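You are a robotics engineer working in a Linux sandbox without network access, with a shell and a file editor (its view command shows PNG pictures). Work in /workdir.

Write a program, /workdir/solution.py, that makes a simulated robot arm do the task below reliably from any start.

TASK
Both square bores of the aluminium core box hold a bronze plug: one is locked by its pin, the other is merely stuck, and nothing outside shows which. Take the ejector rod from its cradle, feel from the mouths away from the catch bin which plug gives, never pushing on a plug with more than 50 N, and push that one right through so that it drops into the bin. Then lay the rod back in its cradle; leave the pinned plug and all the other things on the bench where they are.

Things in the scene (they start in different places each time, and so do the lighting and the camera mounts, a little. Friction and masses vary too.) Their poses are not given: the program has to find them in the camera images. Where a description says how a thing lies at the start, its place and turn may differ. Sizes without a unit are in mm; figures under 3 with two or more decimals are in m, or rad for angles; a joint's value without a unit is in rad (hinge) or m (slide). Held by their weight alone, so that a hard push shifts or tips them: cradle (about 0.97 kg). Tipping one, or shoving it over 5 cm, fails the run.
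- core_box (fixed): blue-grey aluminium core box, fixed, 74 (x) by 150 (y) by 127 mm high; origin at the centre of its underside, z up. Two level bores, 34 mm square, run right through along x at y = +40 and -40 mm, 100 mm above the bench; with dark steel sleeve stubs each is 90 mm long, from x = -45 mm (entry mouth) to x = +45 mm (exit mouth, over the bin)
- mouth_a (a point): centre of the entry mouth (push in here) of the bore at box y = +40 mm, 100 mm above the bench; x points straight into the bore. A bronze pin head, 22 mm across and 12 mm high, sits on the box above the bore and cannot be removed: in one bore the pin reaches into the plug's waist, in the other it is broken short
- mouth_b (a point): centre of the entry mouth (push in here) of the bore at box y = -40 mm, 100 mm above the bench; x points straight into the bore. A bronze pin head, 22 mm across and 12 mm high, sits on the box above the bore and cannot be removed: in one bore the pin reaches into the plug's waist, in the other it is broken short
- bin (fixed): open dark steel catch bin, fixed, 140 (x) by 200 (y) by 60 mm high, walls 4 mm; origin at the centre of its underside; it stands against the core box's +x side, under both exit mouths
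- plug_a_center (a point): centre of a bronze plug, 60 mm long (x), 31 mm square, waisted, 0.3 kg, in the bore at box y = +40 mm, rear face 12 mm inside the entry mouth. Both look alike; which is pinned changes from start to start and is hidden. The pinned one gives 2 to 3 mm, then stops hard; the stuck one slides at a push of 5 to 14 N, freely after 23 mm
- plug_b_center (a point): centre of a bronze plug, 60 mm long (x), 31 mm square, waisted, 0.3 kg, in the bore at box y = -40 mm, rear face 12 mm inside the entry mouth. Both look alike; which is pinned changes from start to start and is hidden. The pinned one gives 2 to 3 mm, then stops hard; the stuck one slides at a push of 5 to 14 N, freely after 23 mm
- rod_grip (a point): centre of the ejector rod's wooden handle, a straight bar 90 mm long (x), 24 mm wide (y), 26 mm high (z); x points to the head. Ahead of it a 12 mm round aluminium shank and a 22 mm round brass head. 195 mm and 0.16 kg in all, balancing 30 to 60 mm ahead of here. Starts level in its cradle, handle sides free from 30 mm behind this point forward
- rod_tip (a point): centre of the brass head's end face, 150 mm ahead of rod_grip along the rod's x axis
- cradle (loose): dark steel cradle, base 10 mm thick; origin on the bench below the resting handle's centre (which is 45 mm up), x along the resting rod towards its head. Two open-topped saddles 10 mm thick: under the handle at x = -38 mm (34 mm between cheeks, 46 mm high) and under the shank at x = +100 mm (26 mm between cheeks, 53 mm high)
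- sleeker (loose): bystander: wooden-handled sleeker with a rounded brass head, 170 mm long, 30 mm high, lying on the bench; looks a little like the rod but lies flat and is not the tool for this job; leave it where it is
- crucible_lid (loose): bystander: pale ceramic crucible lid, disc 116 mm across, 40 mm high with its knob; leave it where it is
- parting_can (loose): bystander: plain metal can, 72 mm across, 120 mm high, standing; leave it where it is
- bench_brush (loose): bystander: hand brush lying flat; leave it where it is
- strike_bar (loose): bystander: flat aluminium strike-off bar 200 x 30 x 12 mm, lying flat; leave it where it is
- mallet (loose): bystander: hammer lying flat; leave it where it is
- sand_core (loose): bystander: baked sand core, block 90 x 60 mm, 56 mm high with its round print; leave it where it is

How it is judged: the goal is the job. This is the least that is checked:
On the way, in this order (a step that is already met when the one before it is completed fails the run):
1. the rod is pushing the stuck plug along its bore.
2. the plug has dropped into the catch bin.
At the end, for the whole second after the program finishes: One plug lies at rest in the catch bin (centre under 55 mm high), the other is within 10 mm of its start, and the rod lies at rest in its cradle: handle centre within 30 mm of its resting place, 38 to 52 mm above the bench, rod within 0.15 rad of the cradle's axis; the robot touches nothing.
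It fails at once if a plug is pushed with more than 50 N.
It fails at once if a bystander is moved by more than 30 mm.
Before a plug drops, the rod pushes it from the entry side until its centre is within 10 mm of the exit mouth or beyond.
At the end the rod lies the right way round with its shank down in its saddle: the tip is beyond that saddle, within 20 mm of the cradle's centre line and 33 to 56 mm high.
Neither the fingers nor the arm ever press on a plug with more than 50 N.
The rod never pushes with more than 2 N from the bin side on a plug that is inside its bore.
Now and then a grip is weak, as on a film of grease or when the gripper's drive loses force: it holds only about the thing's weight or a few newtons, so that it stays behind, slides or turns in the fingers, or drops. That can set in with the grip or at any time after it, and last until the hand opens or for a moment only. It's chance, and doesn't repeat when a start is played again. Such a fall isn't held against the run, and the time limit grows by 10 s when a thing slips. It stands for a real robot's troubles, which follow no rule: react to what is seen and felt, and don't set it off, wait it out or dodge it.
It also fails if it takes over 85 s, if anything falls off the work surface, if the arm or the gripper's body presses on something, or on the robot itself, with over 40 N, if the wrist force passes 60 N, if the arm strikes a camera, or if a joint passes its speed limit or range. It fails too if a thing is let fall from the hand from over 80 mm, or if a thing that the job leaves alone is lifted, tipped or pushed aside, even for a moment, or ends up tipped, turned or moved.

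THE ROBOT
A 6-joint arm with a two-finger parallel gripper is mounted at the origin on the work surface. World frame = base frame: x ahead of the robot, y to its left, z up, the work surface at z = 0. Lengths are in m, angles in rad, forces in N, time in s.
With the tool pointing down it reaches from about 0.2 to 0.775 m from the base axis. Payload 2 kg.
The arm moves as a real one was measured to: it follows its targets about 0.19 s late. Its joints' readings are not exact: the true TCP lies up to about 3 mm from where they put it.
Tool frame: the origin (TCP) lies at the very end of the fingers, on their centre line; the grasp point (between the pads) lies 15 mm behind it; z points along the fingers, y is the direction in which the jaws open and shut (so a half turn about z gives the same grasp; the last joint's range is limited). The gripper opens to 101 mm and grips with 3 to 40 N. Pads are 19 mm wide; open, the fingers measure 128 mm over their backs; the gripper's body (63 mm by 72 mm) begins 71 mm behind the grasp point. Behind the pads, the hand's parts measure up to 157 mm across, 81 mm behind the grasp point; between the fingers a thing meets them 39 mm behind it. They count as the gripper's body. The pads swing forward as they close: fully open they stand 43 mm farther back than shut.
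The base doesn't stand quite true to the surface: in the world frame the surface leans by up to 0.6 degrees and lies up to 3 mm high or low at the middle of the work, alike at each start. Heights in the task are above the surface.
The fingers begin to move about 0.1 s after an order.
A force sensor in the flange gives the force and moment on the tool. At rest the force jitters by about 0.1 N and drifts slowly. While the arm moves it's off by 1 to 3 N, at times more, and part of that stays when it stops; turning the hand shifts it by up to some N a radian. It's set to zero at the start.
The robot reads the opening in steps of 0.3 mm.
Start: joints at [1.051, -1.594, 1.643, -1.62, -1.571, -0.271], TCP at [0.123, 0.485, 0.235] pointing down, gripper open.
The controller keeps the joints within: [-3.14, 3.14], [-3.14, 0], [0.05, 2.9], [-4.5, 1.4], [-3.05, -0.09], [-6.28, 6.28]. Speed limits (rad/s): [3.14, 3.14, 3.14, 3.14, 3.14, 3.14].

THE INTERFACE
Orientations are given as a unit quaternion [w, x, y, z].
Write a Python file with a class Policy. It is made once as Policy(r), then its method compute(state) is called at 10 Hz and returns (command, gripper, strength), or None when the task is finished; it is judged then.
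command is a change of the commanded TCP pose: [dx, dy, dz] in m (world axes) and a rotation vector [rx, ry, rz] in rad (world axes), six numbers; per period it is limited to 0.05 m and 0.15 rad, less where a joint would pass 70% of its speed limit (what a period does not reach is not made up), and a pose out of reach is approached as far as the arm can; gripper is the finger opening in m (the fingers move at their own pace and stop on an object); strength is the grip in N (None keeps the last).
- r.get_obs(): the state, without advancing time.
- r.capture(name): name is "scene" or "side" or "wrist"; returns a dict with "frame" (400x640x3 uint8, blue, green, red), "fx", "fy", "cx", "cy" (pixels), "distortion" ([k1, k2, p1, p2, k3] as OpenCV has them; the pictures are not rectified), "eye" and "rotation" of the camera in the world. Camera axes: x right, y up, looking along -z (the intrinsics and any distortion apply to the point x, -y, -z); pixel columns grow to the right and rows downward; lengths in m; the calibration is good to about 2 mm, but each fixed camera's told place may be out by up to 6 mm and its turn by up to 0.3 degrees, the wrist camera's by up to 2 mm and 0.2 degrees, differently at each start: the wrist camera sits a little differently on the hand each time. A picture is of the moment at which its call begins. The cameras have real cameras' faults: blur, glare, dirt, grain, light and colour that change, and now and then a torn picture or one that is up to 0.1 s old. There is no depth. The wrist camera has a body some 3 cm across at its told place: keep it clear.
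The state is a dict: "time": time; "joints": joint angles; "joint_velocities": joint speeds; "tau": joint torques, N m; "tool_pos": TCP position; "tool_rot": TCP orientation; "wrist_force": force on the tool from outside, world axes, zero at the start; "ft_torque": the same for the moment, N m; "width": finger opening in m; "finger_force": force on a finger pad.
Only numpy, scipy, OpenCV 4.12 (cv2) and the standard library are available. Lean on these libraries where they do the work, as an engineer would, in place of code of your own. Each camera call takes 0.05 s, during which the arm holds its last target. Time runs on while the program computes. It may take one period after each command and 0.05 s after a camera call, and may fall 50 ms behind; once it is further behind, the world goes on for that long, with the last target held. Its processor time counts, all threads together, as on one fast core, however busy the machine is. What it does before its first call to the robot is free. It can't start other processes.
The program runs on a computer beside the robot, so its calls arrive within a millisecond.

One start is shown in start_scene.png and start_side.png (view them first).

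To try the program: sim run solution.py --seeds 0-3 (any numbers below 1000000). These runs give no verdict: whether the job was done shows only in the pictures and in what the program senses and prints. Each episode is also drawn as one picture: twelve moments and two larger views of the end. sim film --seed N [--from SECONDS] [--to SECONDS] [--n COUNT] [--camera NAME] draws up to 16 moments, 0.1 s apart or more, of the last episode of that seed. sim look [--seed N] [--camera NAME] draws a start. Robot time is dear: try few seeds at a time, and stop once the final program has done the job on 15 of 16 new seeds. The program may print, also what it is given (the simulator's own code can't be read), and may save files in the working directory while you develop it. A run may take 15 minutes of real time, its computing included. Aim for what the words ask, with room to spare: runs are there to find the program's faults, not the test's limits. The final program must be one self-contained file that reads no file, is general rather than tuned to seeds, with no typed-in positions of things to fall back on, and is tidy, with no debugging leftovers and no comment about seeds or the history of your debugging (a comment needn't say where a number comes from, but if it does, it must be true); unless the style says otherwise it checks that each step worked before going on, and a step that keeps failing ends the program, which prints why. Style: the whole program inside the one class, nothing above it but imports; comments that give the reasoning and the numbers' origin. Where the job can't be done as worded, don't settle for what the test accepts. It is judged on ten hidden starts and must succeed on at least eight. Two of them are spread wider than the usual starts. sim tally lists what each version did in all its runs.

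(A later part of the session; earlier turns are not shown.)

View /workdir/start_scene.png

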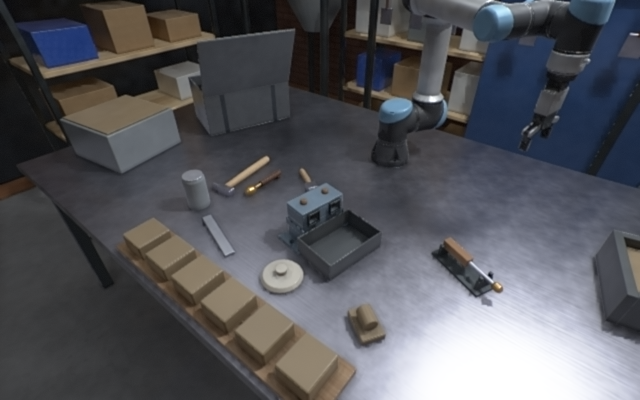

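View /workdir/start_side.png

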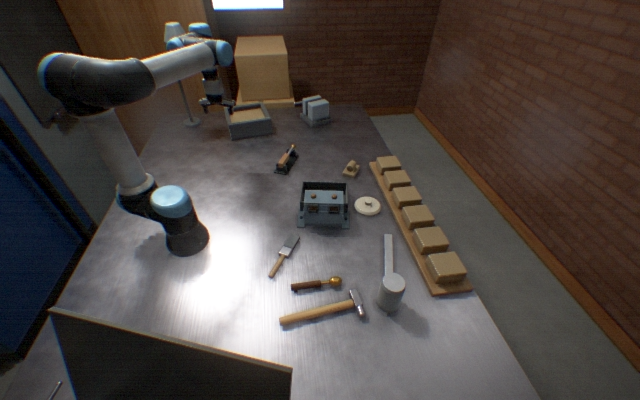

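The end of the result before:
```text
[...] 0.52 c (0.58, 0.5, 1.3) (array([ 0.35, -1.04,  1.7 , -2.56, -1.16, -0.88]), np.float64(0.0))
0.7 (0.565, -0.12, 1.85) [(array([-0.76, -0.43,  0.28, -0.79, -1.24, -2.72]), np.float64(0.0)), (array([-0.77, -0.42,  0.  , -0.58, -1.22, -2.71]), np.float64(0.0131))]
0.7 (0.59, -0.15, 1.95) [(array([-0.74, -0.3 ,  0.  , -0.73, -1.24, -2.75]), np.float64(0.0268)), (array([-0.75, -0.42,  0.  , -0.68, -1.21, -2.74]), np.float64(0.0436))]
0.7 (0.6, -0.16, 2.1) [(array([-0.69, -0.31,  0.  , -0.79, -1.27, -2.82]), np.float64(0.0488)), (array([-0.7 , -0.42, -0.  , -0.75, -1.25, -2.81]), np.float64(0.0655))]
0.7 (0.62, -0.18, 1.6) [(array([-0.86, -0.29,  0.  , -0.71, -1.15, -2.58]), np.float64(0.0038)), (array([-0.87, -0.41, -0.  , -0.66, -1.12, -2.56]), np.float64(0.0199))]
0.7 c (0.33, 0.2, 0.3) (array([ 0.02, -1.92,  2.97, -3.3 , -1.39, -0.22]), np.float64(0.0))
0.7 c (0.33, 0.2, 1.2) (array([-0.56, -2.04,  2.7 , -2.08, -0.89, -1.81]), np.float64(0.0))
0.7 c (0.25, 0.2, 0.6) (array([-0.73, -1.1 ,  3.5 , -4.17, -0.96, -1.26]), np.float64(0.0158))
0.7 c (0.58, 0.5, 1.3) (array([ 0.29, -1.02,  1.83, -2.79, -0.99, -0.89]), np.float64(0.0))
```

```bash
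cd /workdir; cat > percep.py <<'E'
import itertools

import cv2
import numpy as np
from scipy.ndimage import uniform_filter1d
from scipy.optimize import least_squares
from scipy.spatial.transform import Rotation


class Policy:
    # ------------------------------------------------------------------ geometry

    @staticmethod
    def frame(x=0.0, y=0.0, z=0.0, yaw=0.0, roll=0.0, pitch=0.0):
        """4x4 pose. Positive pitch dips the x axis."""
        pose = np.eye(4)
        pose[:3, :3] = Rotation.from_euler("ZXY", [yaw, roll, pitch]).as_matrix()
        pose[:3, 3] = x, y, z
        return pose

    @staticmethod
    def coords(pose):
        """The six arguments of frame() that give this pose."""
        return np.r_[pose[:3, 3], Rotation.from_matrix(pose[:3, :3]).as_euler("ZXY")]

    @staticmethod
    def apply(pose, points):
        return np.asarray(points) @ pose[:3, :3].T + pose[:3, 3]

    def build_models(self):
        """Models for fit(): 'warm' convex parts are found by their colour outline,
        'lines' by any contrast, and 'solids' hide what lies behind them."""
        def block(*spans):
            return np.array(list(itertools.product(*spans)))

        def turned(profile):
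            around = np.linspace(0, 2 * np.pi, 24, endpoint=False)
            return np.array([(h, r * np.cos(a), r * np.sin(a)) for h, r in profile for a in around])

        def edges(*spans):
            pairs = itertools.combinations(np.unique(block(*spans), axis=0), 2)
            return [(a, b) for a, b in pairs if np.count_nonzero(a - b) == 1]

        # Sizes are the task's, except these, measured in wrist pictures: the tapers of
        # the rod's head and of the pin heads, the sleeves' 42 mm and the cradle's base.
        handle = (-0.045, 0.045), (-0.012, 0.012), (-0.013, 0.013)
        head = turned([(0.124, 0.006), (0.131, 0.011), (0.145, 0.011), (0.150, 0.008)])
        self.rod_model = dict(warm=[block(*handle), head], lines=[], solids=[])

        body = (-0.037, 0.037), (-0.075, 0.075), (0.0, 0.127)
        pin = turned([(0.127, 0.011), (0.135, 0.011), (0.139, 0.008)])[:, [1, 2, 0]]
        sleeves = [((-0.045, 0.045), (y - 0.021, y + 0.021), (0.079, 0.121)) for y in (0.04, -0.04)]
        lines = edges(body[0], body[1], (0.127,))
        for _, ys, zs in sleeves:
            lines += edges((-0.045,), ys, zs) + edges((-0.037,), ys, zs[1:])
        self.box_model = dict(warm=[pin + (0, y, 0) for y in (0.04, -0.04)], lines=lines,
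                              solids=[body] + sleeves)
        self.bin_model = dict(warm=[], lines=edges((0.037, 0.177), (-0.1, 0.1), (0.06,)), solids=[body])
        self.cradle_model = dict(warm=[], lines=edges((-0.057, 0.117), (-0.035, 0.035), (0.01,)), solids=[])

    # ------------------------------------------------------------------ seeing

    def make_view(self, name, shots):
        view = dict(shots[-1], name=name)
        picture = np.median([s["frame"] for s in shots], axis=0) if len(shots) > 1 else view["frame"]
        # Logarithms make contrasts independent of the light; the 15 keeps dark grain quiet.
        blue, green, red = cv2.split(np.log(cv2.GaussianBlur(picture.astype(np.float32), (0, 0), 0.8) + 15))
        view["warm"] = 2 * red - green - blue
        view["light"] = (red + green + blue) / 3
        view["axes"] = Rotation.from_quat(view["rotation"], scalar_first=True).as_matrix()
        view["clear"] = np.zeros(red.shape, np.uint8)
        view["clear"][4:-4, 4:-4] = 1
        if name == "wrist":
            # The open fingers fill the picture below row 240, but for a gap down to row 305.
            view["clear"][240:] = 0
            view["clear"][240:305, 275:385] = 1
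        return view

    @staticmethod
    def project(view, points):
        local = (points - view["eye"]) @ view["axes"]
        xy = local[..., :2] * (1, -1) / np.maximum(-local[..., 2:], 1e-3)
        # Both tangential terms are zero for all three cameras; the cap keeps points far
        # outside the picture from folding back into it.
        r2 = np.minimum((xy ** 2).sum(-1, keepdims=True), 4)
        k1, k2, _, _, k3 = view["distortion"]
        return xy * (1 + r2 * (k1 + r2 * (k2 + r2 * k3))) * (view["fx"], view["fy"]) + (view["cx"], view["cy"])

    @staticmethod
    def sample(image, pixels):
        return cv2.remap(image, pixels.astype(np.float32), None, cv2.INTER_LINEAR)

    def search(self, views, what, height, centre, span):
        """Likely poses of the 'rod' or 'box', best first: the views are laid over one another
        on the level of its top, and its colour pattern is correlated at every turn."""
        cell = 0.004
        n = int(span / cell)
        mid = (n - 1) / 2
        axis = (np.arange(n) - mid) * cell
        grid = np.dstack([*np.meshgrid(centre[0] + axis, centre[1] + axis), np.full((n, n), height)])
        total, weight = np.zeros((n, n), np.float32), np.full((n, n), 1e-3, np.float32)
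        for view in views:
            pixels = self.project(view, grid)
            seen = self.sample(view["clear"], pixels)
            warm = self.sample(view["warm"], pixels)
            share = cv2.blur(cv2.erode(seen, np.ones((5, 5))).astype(np.float32), (5, 5)) * self.TRUST[view["name"]]
            total += share * (warm - np.median(warm[seen > 0]))  # the median is the bench's tint
            weight += share
        plan = total / weight

        if what == "rod":  # wood and brass are warm
            x, y = np.meshgrid(np.arange(-74, 176), np.arange(-35.5, 36))
            pattern = 1.0 * ((abs(x) < 45) & (abs(y) < 13) | (abs(x - 138) < 12) & (abs(y) < 11))
        else:  # two warm pin heads on a cool top
            x, y = np.meshgrid(np.arange(-51.5, 52), np.arange(-87.5, 88))
            pattern = 2.5 * (np.hypot(x, abs(y) - 40) < 11) - ((abs(x) < 37) & (abs(y) < 75))
        pattern = cv2.GaussianBlur(pattern.astype(np.float32), (0, 0), 3)[2::4, 2::4]
        pattern = (pattern - pattern.mean()) / (pattern.std() * pattern.size)
        corner = np.array([x[2, 2], y[2, 2]]) / 1000

        peaks = []
        for yaw in np.radians(np.arange(0, 360 if what == "rod" else 180, 5)):
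            turn = self.frame(yaw=yaw)[:2, :2]
            turned = cv2.warpAffine(plan, np.c_[turn, mid - turn @ (mid, mid)], (n, n),
                                    flags=cv2.INTER_LINEAR | cv2.WARP_INVERSE_MAP)
            score = cv2.matchTemplate(turned, pattern, cv2.TM_CCORR)
            mean, square = (cv2.blur(m, pattern.shape[::-1], anchor=(0, 0)) for m in (turned, turned ** 2))
            # Normalised correlation, with a floor so that grain on the bare bench scores low.
            score /= np.sqrt(square - mean ** 2 + 0.02 ** 2)[:score.shape[0], :score.shape[1]]
            for _ in range(3):
                _, best, _, at = cv2.minMaxLoc(score)
                peaks.append((best, *(turn @ ((np.array(at) - mid) * cell - corner) + centre[:2]), yaw))
                cv2.circle(score, at, 20, -1, -1)
        kept = []
        for peak in sorted(peaks, reverse=True):
            if len(kept) < 6 and all(np.hypot(peak[1] - k[1], peak[2] - k[2]) > 0.05 for k in kept):
                kept.append(peak)
        return kept

    def outline(self, model, pose, view):
        """Visible edge points of a model (own frame), their picture normals (outward
        for warm parts) and which of them belong to warm parts."""
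        segments = [(a, b, False) for a, b in model["lines"]]
        for part in model["warm"]:
            hull = cv2.convexHull(self.project(view, self.apply(pose, part)).astype(np.float32), returnPoints=False)
            ring = part[hull.ravel()]
            segments += [(a, b, True) for a, b in zip(ring, np.roll(ring, -1, axis=0))]
        start, end, warm = map(np.array, zip(*segments))
        run = self.project(view, self.apply(pose, end)) - self.project(view, self.apply(pose, start))
        length = np.linalg.norm(run, axis=1) + 1e-9
        count = np.clip(np.round(length / 3), 1, 40).astype(int)  # a point every 3 pixels
        index = np.repeat(np.arange(len(count)), count)
        along = np.concatenate([(np.arange(c) + 0.5) / c for c in count])[:, None]
        points = start[index] + along * (end - start)[index]
        normals = (run[:, ::-1] * (1, -1) / length[:, None])[index]

        visible = self.sample(view["clear"], self.project(view, self.apply(pose, points))[None])[0] > 0
        ray = self.apply(np.linalg.inv(pose), view["eye"]) - points + 1e-9
        for solid in model["solids"]:
            bounds = (np.array(solid) + (0.0005, -0.0005)).T  # shrunk, not to hide its own edges
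            crossing = (bounds[:, None] - points) / ray
            visible &= np.maximum(crossing.min(0).max(1), 0) > crossing.max(0).min(1)
        return points[visible], normals[visible], warm[index][visible]

    def find_edges(self, view, pixels, normals, warm, reach):
        """Offset along each normal to the best edge within reach (pixels), and whether there is one."""
        steps = np.arange(-reach - 1, reach + 1.1, 0.5)
        rays = pixels[:, None] + steps[:, None] * normals[:, None]
        d_warm, d_light = (p[:, :-4] - p[:, 4:] for p in (self.sample(view[k], rays) for k in ("warm", "light")))
        steps = steps[2:-2]
        strength = np.where(warm[:, None], d_warm, np.hypot(d_warm, d_light))
        best = np.argmax(strength * (1 - 0.5 * (steps / reach) ** 2), axis=1)[:, None]
        peak = np.take_along_axis(strength, best, axis=1)
        # The centroid of the peak's top gives the fraction of a pixel.
        top = np.maximum(strength - 0.6 * peak, 0) * (abs(np.arange(len(steps)) - best) <= 4) + 1e-9
        return (top * steps).sum(1) / top.sum(1), peak[:, 0] > self.EDGE_CONTRAST

    def fit(self, model, guess, views, doubt, reaches=(8, 5, 3, 3)):
        """Pull a model's edges onto those in the views. 'doubt' is how far each of the six
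        coordinates (in the guess's own frame) may be out. Returns the pose and the share of
        its edge points that lie on an edge."""
        doubt = np.array(doubt)
        change, support = np.zeros(6), 0.0
        for reach in reaches:
            pose = guess @ self.frame(*change * doubt)
            matches, tried = [], 0
            for view in views:
                points, normals, warm = self.outline(model, pose, view)
                if len(points):
                    pixels = self.project(view, self.apply(pose, points))
                    offset, found = self.find_edges(view, pixels, normals, warm, reach)
                    matches.append((view, points[found], normals[found], ((pixels * normals).sum(1) + offset)[found]))
                    tried += len(points)
            if sum(len(m[1]) for m in matches) < 12:
                return guess, 0.0

            def residuals(trial):
                moved = guess @ self.frame(*trial * doubt)
                misses = [(self.project(v, self.apply(moved, p)) * n).sum(1) - edge for v, p, n, edge in matches]
                return np.concatenate(misses + [trial])

            result = least_squares(residuals, change, loss="cauchy", f_scale=reach / 4, max_nfev=6)
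            change, support = result.x, np.sum(abs(result.fun[:-6]) < 1.0) / tried
        return guess @ self.frame(*change * doubt), support

    TRUST = {"wrist": 3.0, "scene": 1.0, "side": 0.5}
    EDGE_CONTRAST = 0.03
E
cat > t4.py <<'E'
from percep import *
import pickle,glob,time
np.set_printoptions(precision=4,suppress=True,linewidth=200)
P=Policy();P.build_models()
def draw(P,v,items,k=3,half=(105,85)):
    im=cv2.resize(v['frame'],None,fx=k,fy=k,interpolation=cv2.INTER_CUBIC);c=None
    for m,T in items:
        p,n,w=P.outline(m,T,v);px=P.project(v,P.apply(T,p))
        if c is None:c=px.mean(0) if len(px) else np.array([320,200])
        for q in px: cv2.circle(im,tuple(int(a) for a in (q+.5)*k),1,(0,255,0),-1)
    return cv2.getRectSubPix(im,(2*half[0]*k,2*half[1]*k),tuple(float(a) for a in c*k))
if __name__=='__main__':
  out=[]
  for f in sorted(glob.glob('d/p3*')):
    L,rod,box=pickle.load(open(f,'rb'));V={l[0]:P.make_view(l[1],[l[2]]) for l in L}
    G=P.frame(rod[1],rod[2],.045,rod[3]);D=[.01,.01,.004,.05,.005,.005]
    for ks in(['over'],['rod0'],['rod1'],['rod2'],['rod1','rod2'],['rod0','rod2'],['rod0','rod1','rod2']):
        t=time.time();T,s=P.fit(P.rod_model,G,[V[k] for k in ks],D);print(ks,P.coords(T),round(s,2),round(time.time()-t,3))
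    C,s=P.fit(P.cradle_model,T@P.frame(z=-.045),[V['rod1']],[.005,.005,.001,.03,.001,.001]);print('cr',P.coords(np.linalg.inv(T)@C),s)
    out+=[draw(P,V[k],[(P.rod_model,T),(P.cradle_model,C)],3,(105,125)) for k in('rod0','rod2')]
    G=P.frame(box[1],box[2],0,box[3])
    for ks in(['over'],['box0'],['box1'],['box2'],['box3'],['box1','box3'],['box0','box1','box3']):
        t=time.time();T,s=P.fit(P.box_model,G,[V[k] for k in ks],D);print(ks,P.coords(T@P.frame(-.045,0,.1)),round(s,2),round(time.time()-t,3))
        if ks==['over']:G=T
    out+=[draw(P,V[k],[(P.box_model,T),(P.bin_model,T)],3,(105,125)) for k in('over','box0','box1','box3')]
  cv2.imwrite('m.png',np.vstack([np.hstack(out[i:i+3]) for i in(0,3,9)]))
  for f in sorted(glob.glob('d/p2*')):
    L=pickle.load(open(f,'rb'));vs=[P.make_view(L[i][1],[L[i][2]]) for i in(0,1,5)]
    o=[]
    for sc,x,y,a in P.search(vs,'box',.13,(.48,.12),1.1)[:3]:
        for b in(a,a+np.pi):
            T,s=P.fit(P.box_model,P.frame(x,y,0,b),vs[2:],D);s2=P.fit(P.bin_model,T,vs[2:],[.002,.002,.002,.01,.001,.001],(3,))[1];o.append('%.2f/%.2f/%.2f'%(sc,s,s2))
    for sc,x,y,a in P.search(vs,'rod',.052,(.48,.12),1.1)[:3]:
        T,s=P.fit(P.rod_model,P.frame(x,y,.045,a),vs[2:],D);o.append('R%.2f/%.2f'%(sc,s))
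    print(*o)
E
python3 t4.py
```

View /workdir/m.png

```text
['over'] [ 0.3922  0.4662  0.0424  0.9322  0.0011 -0.0006] 0.86 0.04
['rod0'] [0.3912 0.4586 0.0403 0.939  0.0007 0.0005] 0.81 0.036
['rod1'] [ 0.3898  0.46    0.0504  0.9346 -0.0001  0.0405] 0.91 0.037
['rod2'] [ 0.39    0.4599  0.0497  0.9333 -0.0002  0.0347] 0.92 0.034
['rod1', 'rod2'] [ 0.3898  0.4599  0.0504  0.9333 -0.0002  0.0396] 0.91 0.05
['rod0', 'rod2'] [0.3902 0.46   0.046  0.9339 0.0003 0.0138] 0.79 0.046
['rod0', 'rod1', 'rod2'] [0.3901 0.4601 0.0469 0.9337 0.0006 0.0206] 0.84 0.064
cr [ 0.002   0.0007 -0.0473 -0.0017  0.     -0.    ] 0.9369369369369369
['over'] [ 0.5333  0.0099  0.0975  1.4838  0.0003 -0.0273] 0.77 0.055
['box0'] [ 0.5355  0.0152  0.0947  1.4815  0.0003 -0.1978] 0.68 0.054
['box1'] [ 0.5382  0.0124  0.0952  1.4878 -0.0005 -0.0546] 0.57 0.046
['box2'] [ 0.5344  0.0095  0.1005  1.4388  0.0006 -0.0601] 0.7 0.043
['box3'] [ 0.5381  0.0122  0.098   1.4824  0.0009 -0.0442] 0.75 0.041
['box1', 'box3'] [ 0.538   0.0123  0.0977  1.4831  0.0041 -0.0365] 0.66 0.09
['box0', 'box1', 'box3'] [ 0.5378  0.0113  0.0991  1.4808 -0.0017 -0.0443] 0.6 0.119
['over'] [ 0.4174  0.4412  0.0431  1.1388 -0.0006  0.002 ] 0.89 0.052
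['rod0'] [0.417  0.4351 0.0396 1.1549 0.0004 0.0003] 0.74 0.062
['rod1'] [0.4146 0.4361 0.0539 1.1438 0.     0.0658] 0.83 0.069
['rod2'] [0.4149 0.436  0.052  1.143  0.     0.05  ] 0.85 0.065
['rod1', 'rod2'] [0.4148 0.436  0.0529 1.1424 0.     0.0565] 0.84 0.087
['rod0', 'rod2'] [0.4151 0.4363 0.0469 1.1432 0.0004 0.0215] 0.71 0.085
['rod0', 'rod1', 'rod2'] [0.415  0.4364 0.0482 1.1428 0.001  0.0315] 0.74 0.104
cr [ 0.0029  0.0008 -0.047   0.0007  0.     -0.    ] 0.8760330578512396
['over'] [ 0.5537 -0.1013  0.0983  1.8073 -0.0667 -0.016 ] 0.65 0.07
['box0'] [ 0.5497 -0.0961  0.0974  1.7699  0.0107 -0.2363] 0.67 0.051
['box1'] [ 0.555  -0.1     0.0967  1.7577 -0.0189 -0.0791] 0.63 0.047
['box2'] [ 0.5554 -0.094   0.0947  1.8114 -0.0665 -0.0722] 0.51 0.042
['box3'] [ 0.5555 -0.0994  0.0983  1.7779  0.0126 -0.0381] 0.73 0.045
['box1', 'box3'] [ 0.5554 -0.0998  0.0987  1.7684 -0.0003 -0.0409] 0.69 0.105
['box0', 'box1', 'box3'] [ 0.5552 -0.0998  0.0987  1.768  -0.0035 -0.0433] 0.65 0.124
0.67/0.74/0.60 0.67/0.71/0.11 0.52/0.41/0.16 0.52/0.56/0.10 0.48/0.33/0.00 0.48/0.29/0.21 R0.93/0.83 R0.77/0.00 R0.65/0.27
0.77/0.75/0.87 0.77/0.76/0.22 0.51/0.25/0.16 0.51/0.33/0.00 0.51/0.34/0.23 0.51/0.29/0.20 R0.92/0.82 R0.77/0.36 R0.67/0.23
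0.71/0.78/0.82 0.71/0.70/0.14 0.54/0.26/0.14 0.54/0.38/0.00 0.50/0.38/0.00 0.50/0.29/0.26 R0.95/0.86 R0.75/0.57 R0.67/0.41
0.71/0.65/0.75 0.71/0.59/0.32 0.56/0.24/0.10 0.56/0.32/0.24 0.46/0.17/0.00 0.46/0.20/0.03 R0.92/0.89 R0.70/0.44 R0.61/0.28
0.85/0.77/0.64 0.85/0.76/0.13 0.51/0.32/0.18 0.51/0.28/0.22 0.48/0.28/0.30 0.48/0.28/0.21 R0.87/0.86 R0.63/0.00 R0.63/0.42
0.70/0.74/0.70 0.70/0.73/0.10 0.52/0.43/0.15 0.52/0.41/0.29 0.48/0.39/0.23 0.48/0.23/0.15 R0.93/0.86 R0.70/0.34 R0.66/0.00
0.61/0.73/0.61 0.61/0.67/0.33 0.52/0.00/0.00 0.52/0.00/0.18 0.52/0.00/0.00 0.52/0.00/0.08 R0.95/0.86 R0.74/0.00 R0.64/0.33
0.71/0.57/0.75 0.71/0.74/0.08 0.55/0.27/0.29 0.55/0.34/0.19 0.51/0.18/0.16 0.51/0.45/0.12 R0.93/0.89 R0.74/0.40 R0.71/0.00
0.71/0.73/0.64 0.71/0.68/0.13 0.58/0.36/0.12 0.58/0.24/0.24 0.46/0.24/0.17 0.46/0.26/0.00 R0.91/0.87 R0.66/0.29 R0.65/0.49
0.72/0.75/0.64 0.72/0.65/0.16 0.53/0.38/0.21 0.53/0.26/0.33 0.46/0.21/0.15 0.46/0.24/0.12 R0.92/0.88 R0.79/0.00 R0.71/0.00
0.83/0.81/0.80 0.83/0.66/0.10 0.52/0.36/0.23 0.52/0.43/0.23 0.52/0.31/0.25 0.52/0.30/0.20 R0.94/0.87 R0.76/0.32 R0.69/0.00
0.72/0.82/0.92 0.72/0.75/0.37 0.56/0.37/0.22 0.56/0.42/0.15 0.52/0.33/0.06 0.52/0.30/0.00 R0.93/0.80 R0.67/0.33 R0.65/0.28
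```

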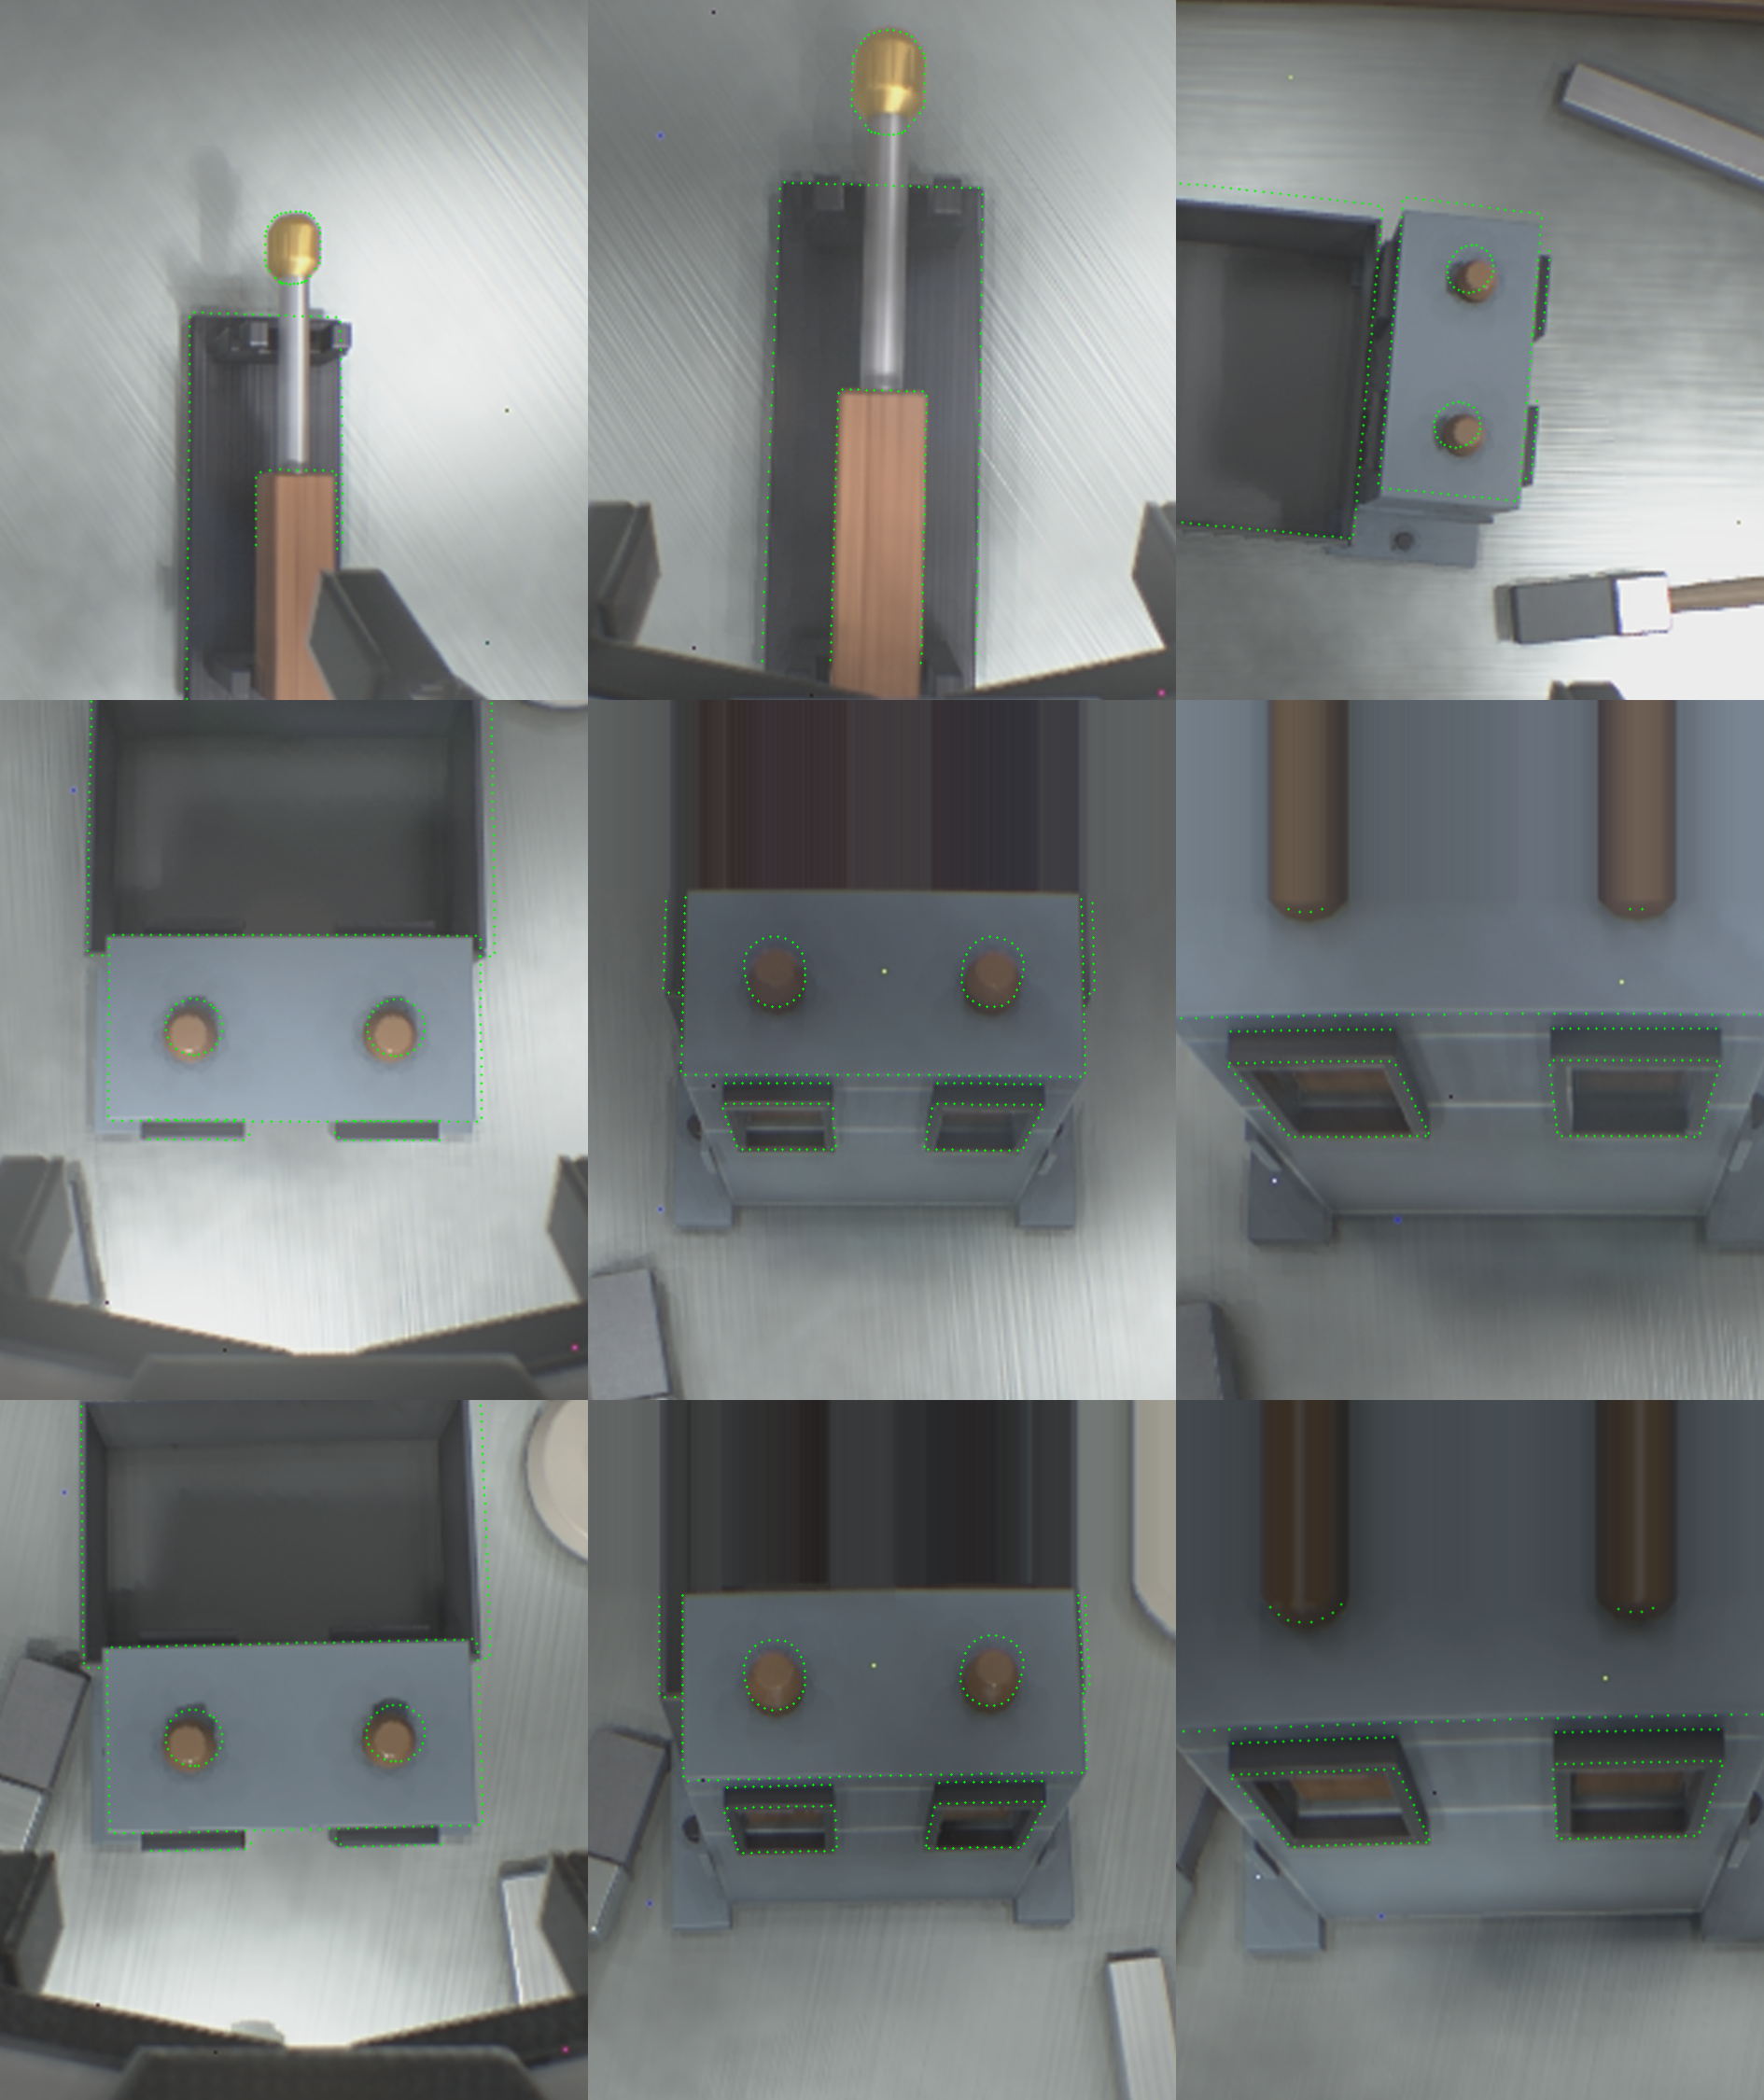

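```bash
cd /workdir; python3 - <<'E'
s=open('percep.py').read()
s=s.replace('''        blue, green, red = cv2.split(np.log(cv2.GaussianBlur(picture.astype(np.float32), (0, 0), 0.8) + 15))
        view["warm"] = 2 * red - green - blue
        view["light"] = (red + green + blue) / 3
''','''        view["colour"] = cv2.GaussianBlur(picture.astype(np.float32), (0, 0), 0.7) + 15
''').replace("        # Logarithms make contrasts independent of the light; the 15 keeps dark grain quiet.\n","        # Contrasts are taken as ratios, to be independent of the light; the 15 keeps dark grain quiet.\n")
s=s.replace("np.zeros(red.shape, np.uint8)","np.zeros(picture.shape[:2], np.uint8)")
s=s.replace('''warm = self.sample(view["warm"], pixels)''','''warm = np.log(np.maximum(self.sample(view["colour"], pixels), 1)) @ self.WARMTH''')
s=s.replace('''        d_warm, d_light = (p[:, :-4] - p[:, 4:] for p in (self.sample(view[k], rays) for k in ("warm", "light")))
''','''        profile = self.sample(view["colour"], rays)
        fall = (profile[:, :-4] - profile[:, 4:]) / profile.mean(1, keepdims=True)
        d_warm, d_light = fall @ self.WARMTH, fall.mean(2)
''')
s=s.replace('''            result = least_squares(residuals, change, loss="cauchy", f_scale=reach / 4, max_nfev=6)
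''','''            def loss(square):
                # Cauchy for the edges, some of which are false; plain squares for the doubt.
                rho = np.array([np.log1p(square), 1 / (1 + square), np.zeros_like(square)])
                rho[0, -6:], rho[1, -6:] = square[-6:], 1
                return rho

            result = least_squares(residuals, change, loss=loss, f_scale=reach / 4, max_nfev=6)
''')
s=s.replace("misses + [trial])","misses + [3 * trial])")
s=s.replace("    EDGE_CONTRAST","    WARMTH = np.array([-1, -1, 2], np.float32)\n    EDGE_CONTRAST")
s=s.replace("(0.124, 0.006), (0.131","(0.127, 0.006), (0.133").replace("pin + (0, y, 0)","pin + (-0.003, y, 0)")
open('percep.py','w').write(s)
E
sed -i 's/D=\[.01,.01,.004,.05,.005,.005\]/D=[.01,.01,.006,.05,.003,.003]/' t4.py; python3 t4.py | head -30
```

View /workdir/m.png

```text
['over'] [0.392  0.4647 0.0442 0.9309 0.     0.0001] 0.89 0.053
['rod0'] [ 0.3906  0.4585  0.0426  0.9429 -0.      0.0001] 0.91 0.052
['rod1'] [ 0.3902  0.4602  0.0439  0.936  -0.      0.    ] 0.93 0.059
['rod2'] [ 0.3904  0.4601  0.0441  0.9352 -0.      0.0001] 0.89 0.059
['rod1', 'rod2'] [ 0.3903  0.4601  0.044   0.9349 -0.      0.0001] 0.9 0.071
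['rod0', 'rod2'] [ 0.39    0.4596  0.0447  0.9351 -0.0001  0.0001] 0.81 0.063
['rod0', 'rod1', 'rod2'] [ 0.3901  0.4599  0.0446  0.9348 -0.0001  0.0002] 0.86 0.082
cr [ 0.0009  0.0009 -0.0451 -0.0022  0.      0.    ] 0.9716981132075472
['over'] [ 0.5337  0.0089  0.0973  1.4845 -0.     -0.    ] 0.89 0.06
['box0'] [ 0.5357  0.0103  0.099   1.4828 -0.     -0.    ] 0.84 0.061
['box1'] [ 0.5377  0.0119  0.0971  1.4747  0.0001 -0.0002] 0.65 0.067
['box2'] [ 0.5344  0.0097  0.0988  1.4334  0.     -0.0002] 0.68 0.062
['box3'] [ 0.538   0.0116  0.0986  1.4849  0.0001 -0.0007] 0.74 0.077
['box1', 'box3'] [ 0.5379  0.0117  0.0981  1.4814  0.0002 -0.0008] 0.68 0.114
['box0', 'box1', 'box3'] [ 0.5377  0.0105  0.0996  1.4823 -0.0001 -0.0007] 0.64 0.15
['over'] [0.4174 0.441  0.0435 1.1371 0.     0.0001] 0.9 0.041
['rod0'] [ 0.4158  0.4352  0.0427  1.1499 -0.      0.0001] 0.8 0.038
['rod1'] [0.4151 0.4367 0.044  1.145  0.     0.0001] 0.92 0.037
['rod2'] [0.4153 0.4365 0.0445 1.1446 0.     0.0002] 0.92 0.038
['rod1', 'rod2'] [0.4152 0.4366 0.0443 1.1442 0.     0.0003] 0.9 0.07
['rod0', 'rod2'] [ 0.4151  0.436   0.045   1.1445 -0.      0.0002] 0.84 0.075
['rod0', 'rod1', 'rod2'] [ 0.4151  0.4362  0.0448  1.144  -0.      0.0003] 0.86 0.065
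cr [ 0.001   0.0009 -0.0449 -0.0001  0.     -0.    ] 0.8842975206611571
['over'] [ 0.5515 -0.1036  0.0971  1.7699 -0.     -0.0002] 0.7 0.045
['box0'] [ 0.5535 -0.1012  0.0982  1.7688  0.     -0.0002] 0.94 0.059
['box1'] [ 0.555  -0.1004  0.0983  1.7622  0.     -0.0005] 0.64 0.059
['box2'] [ 0.5559 -0.0998  0.0944  1.7655  0.0002 -0.0005] 0.57 0.047
['box3'] [ 0.5554 -0.0999  0.0986  1.7694  0.0001 -0.0009] 0.75 0.046
['box1', 'box3'] [ 0.5553 -0.0999  0.0985  1.7686  0.0001 -0.001 ] 0.67 0.073
['box0', 'box1', 'box3'] [ 0.5553 -0.1007  0.0995  1.7692 -0.0001 -0.0011] 0.64 0.096
```

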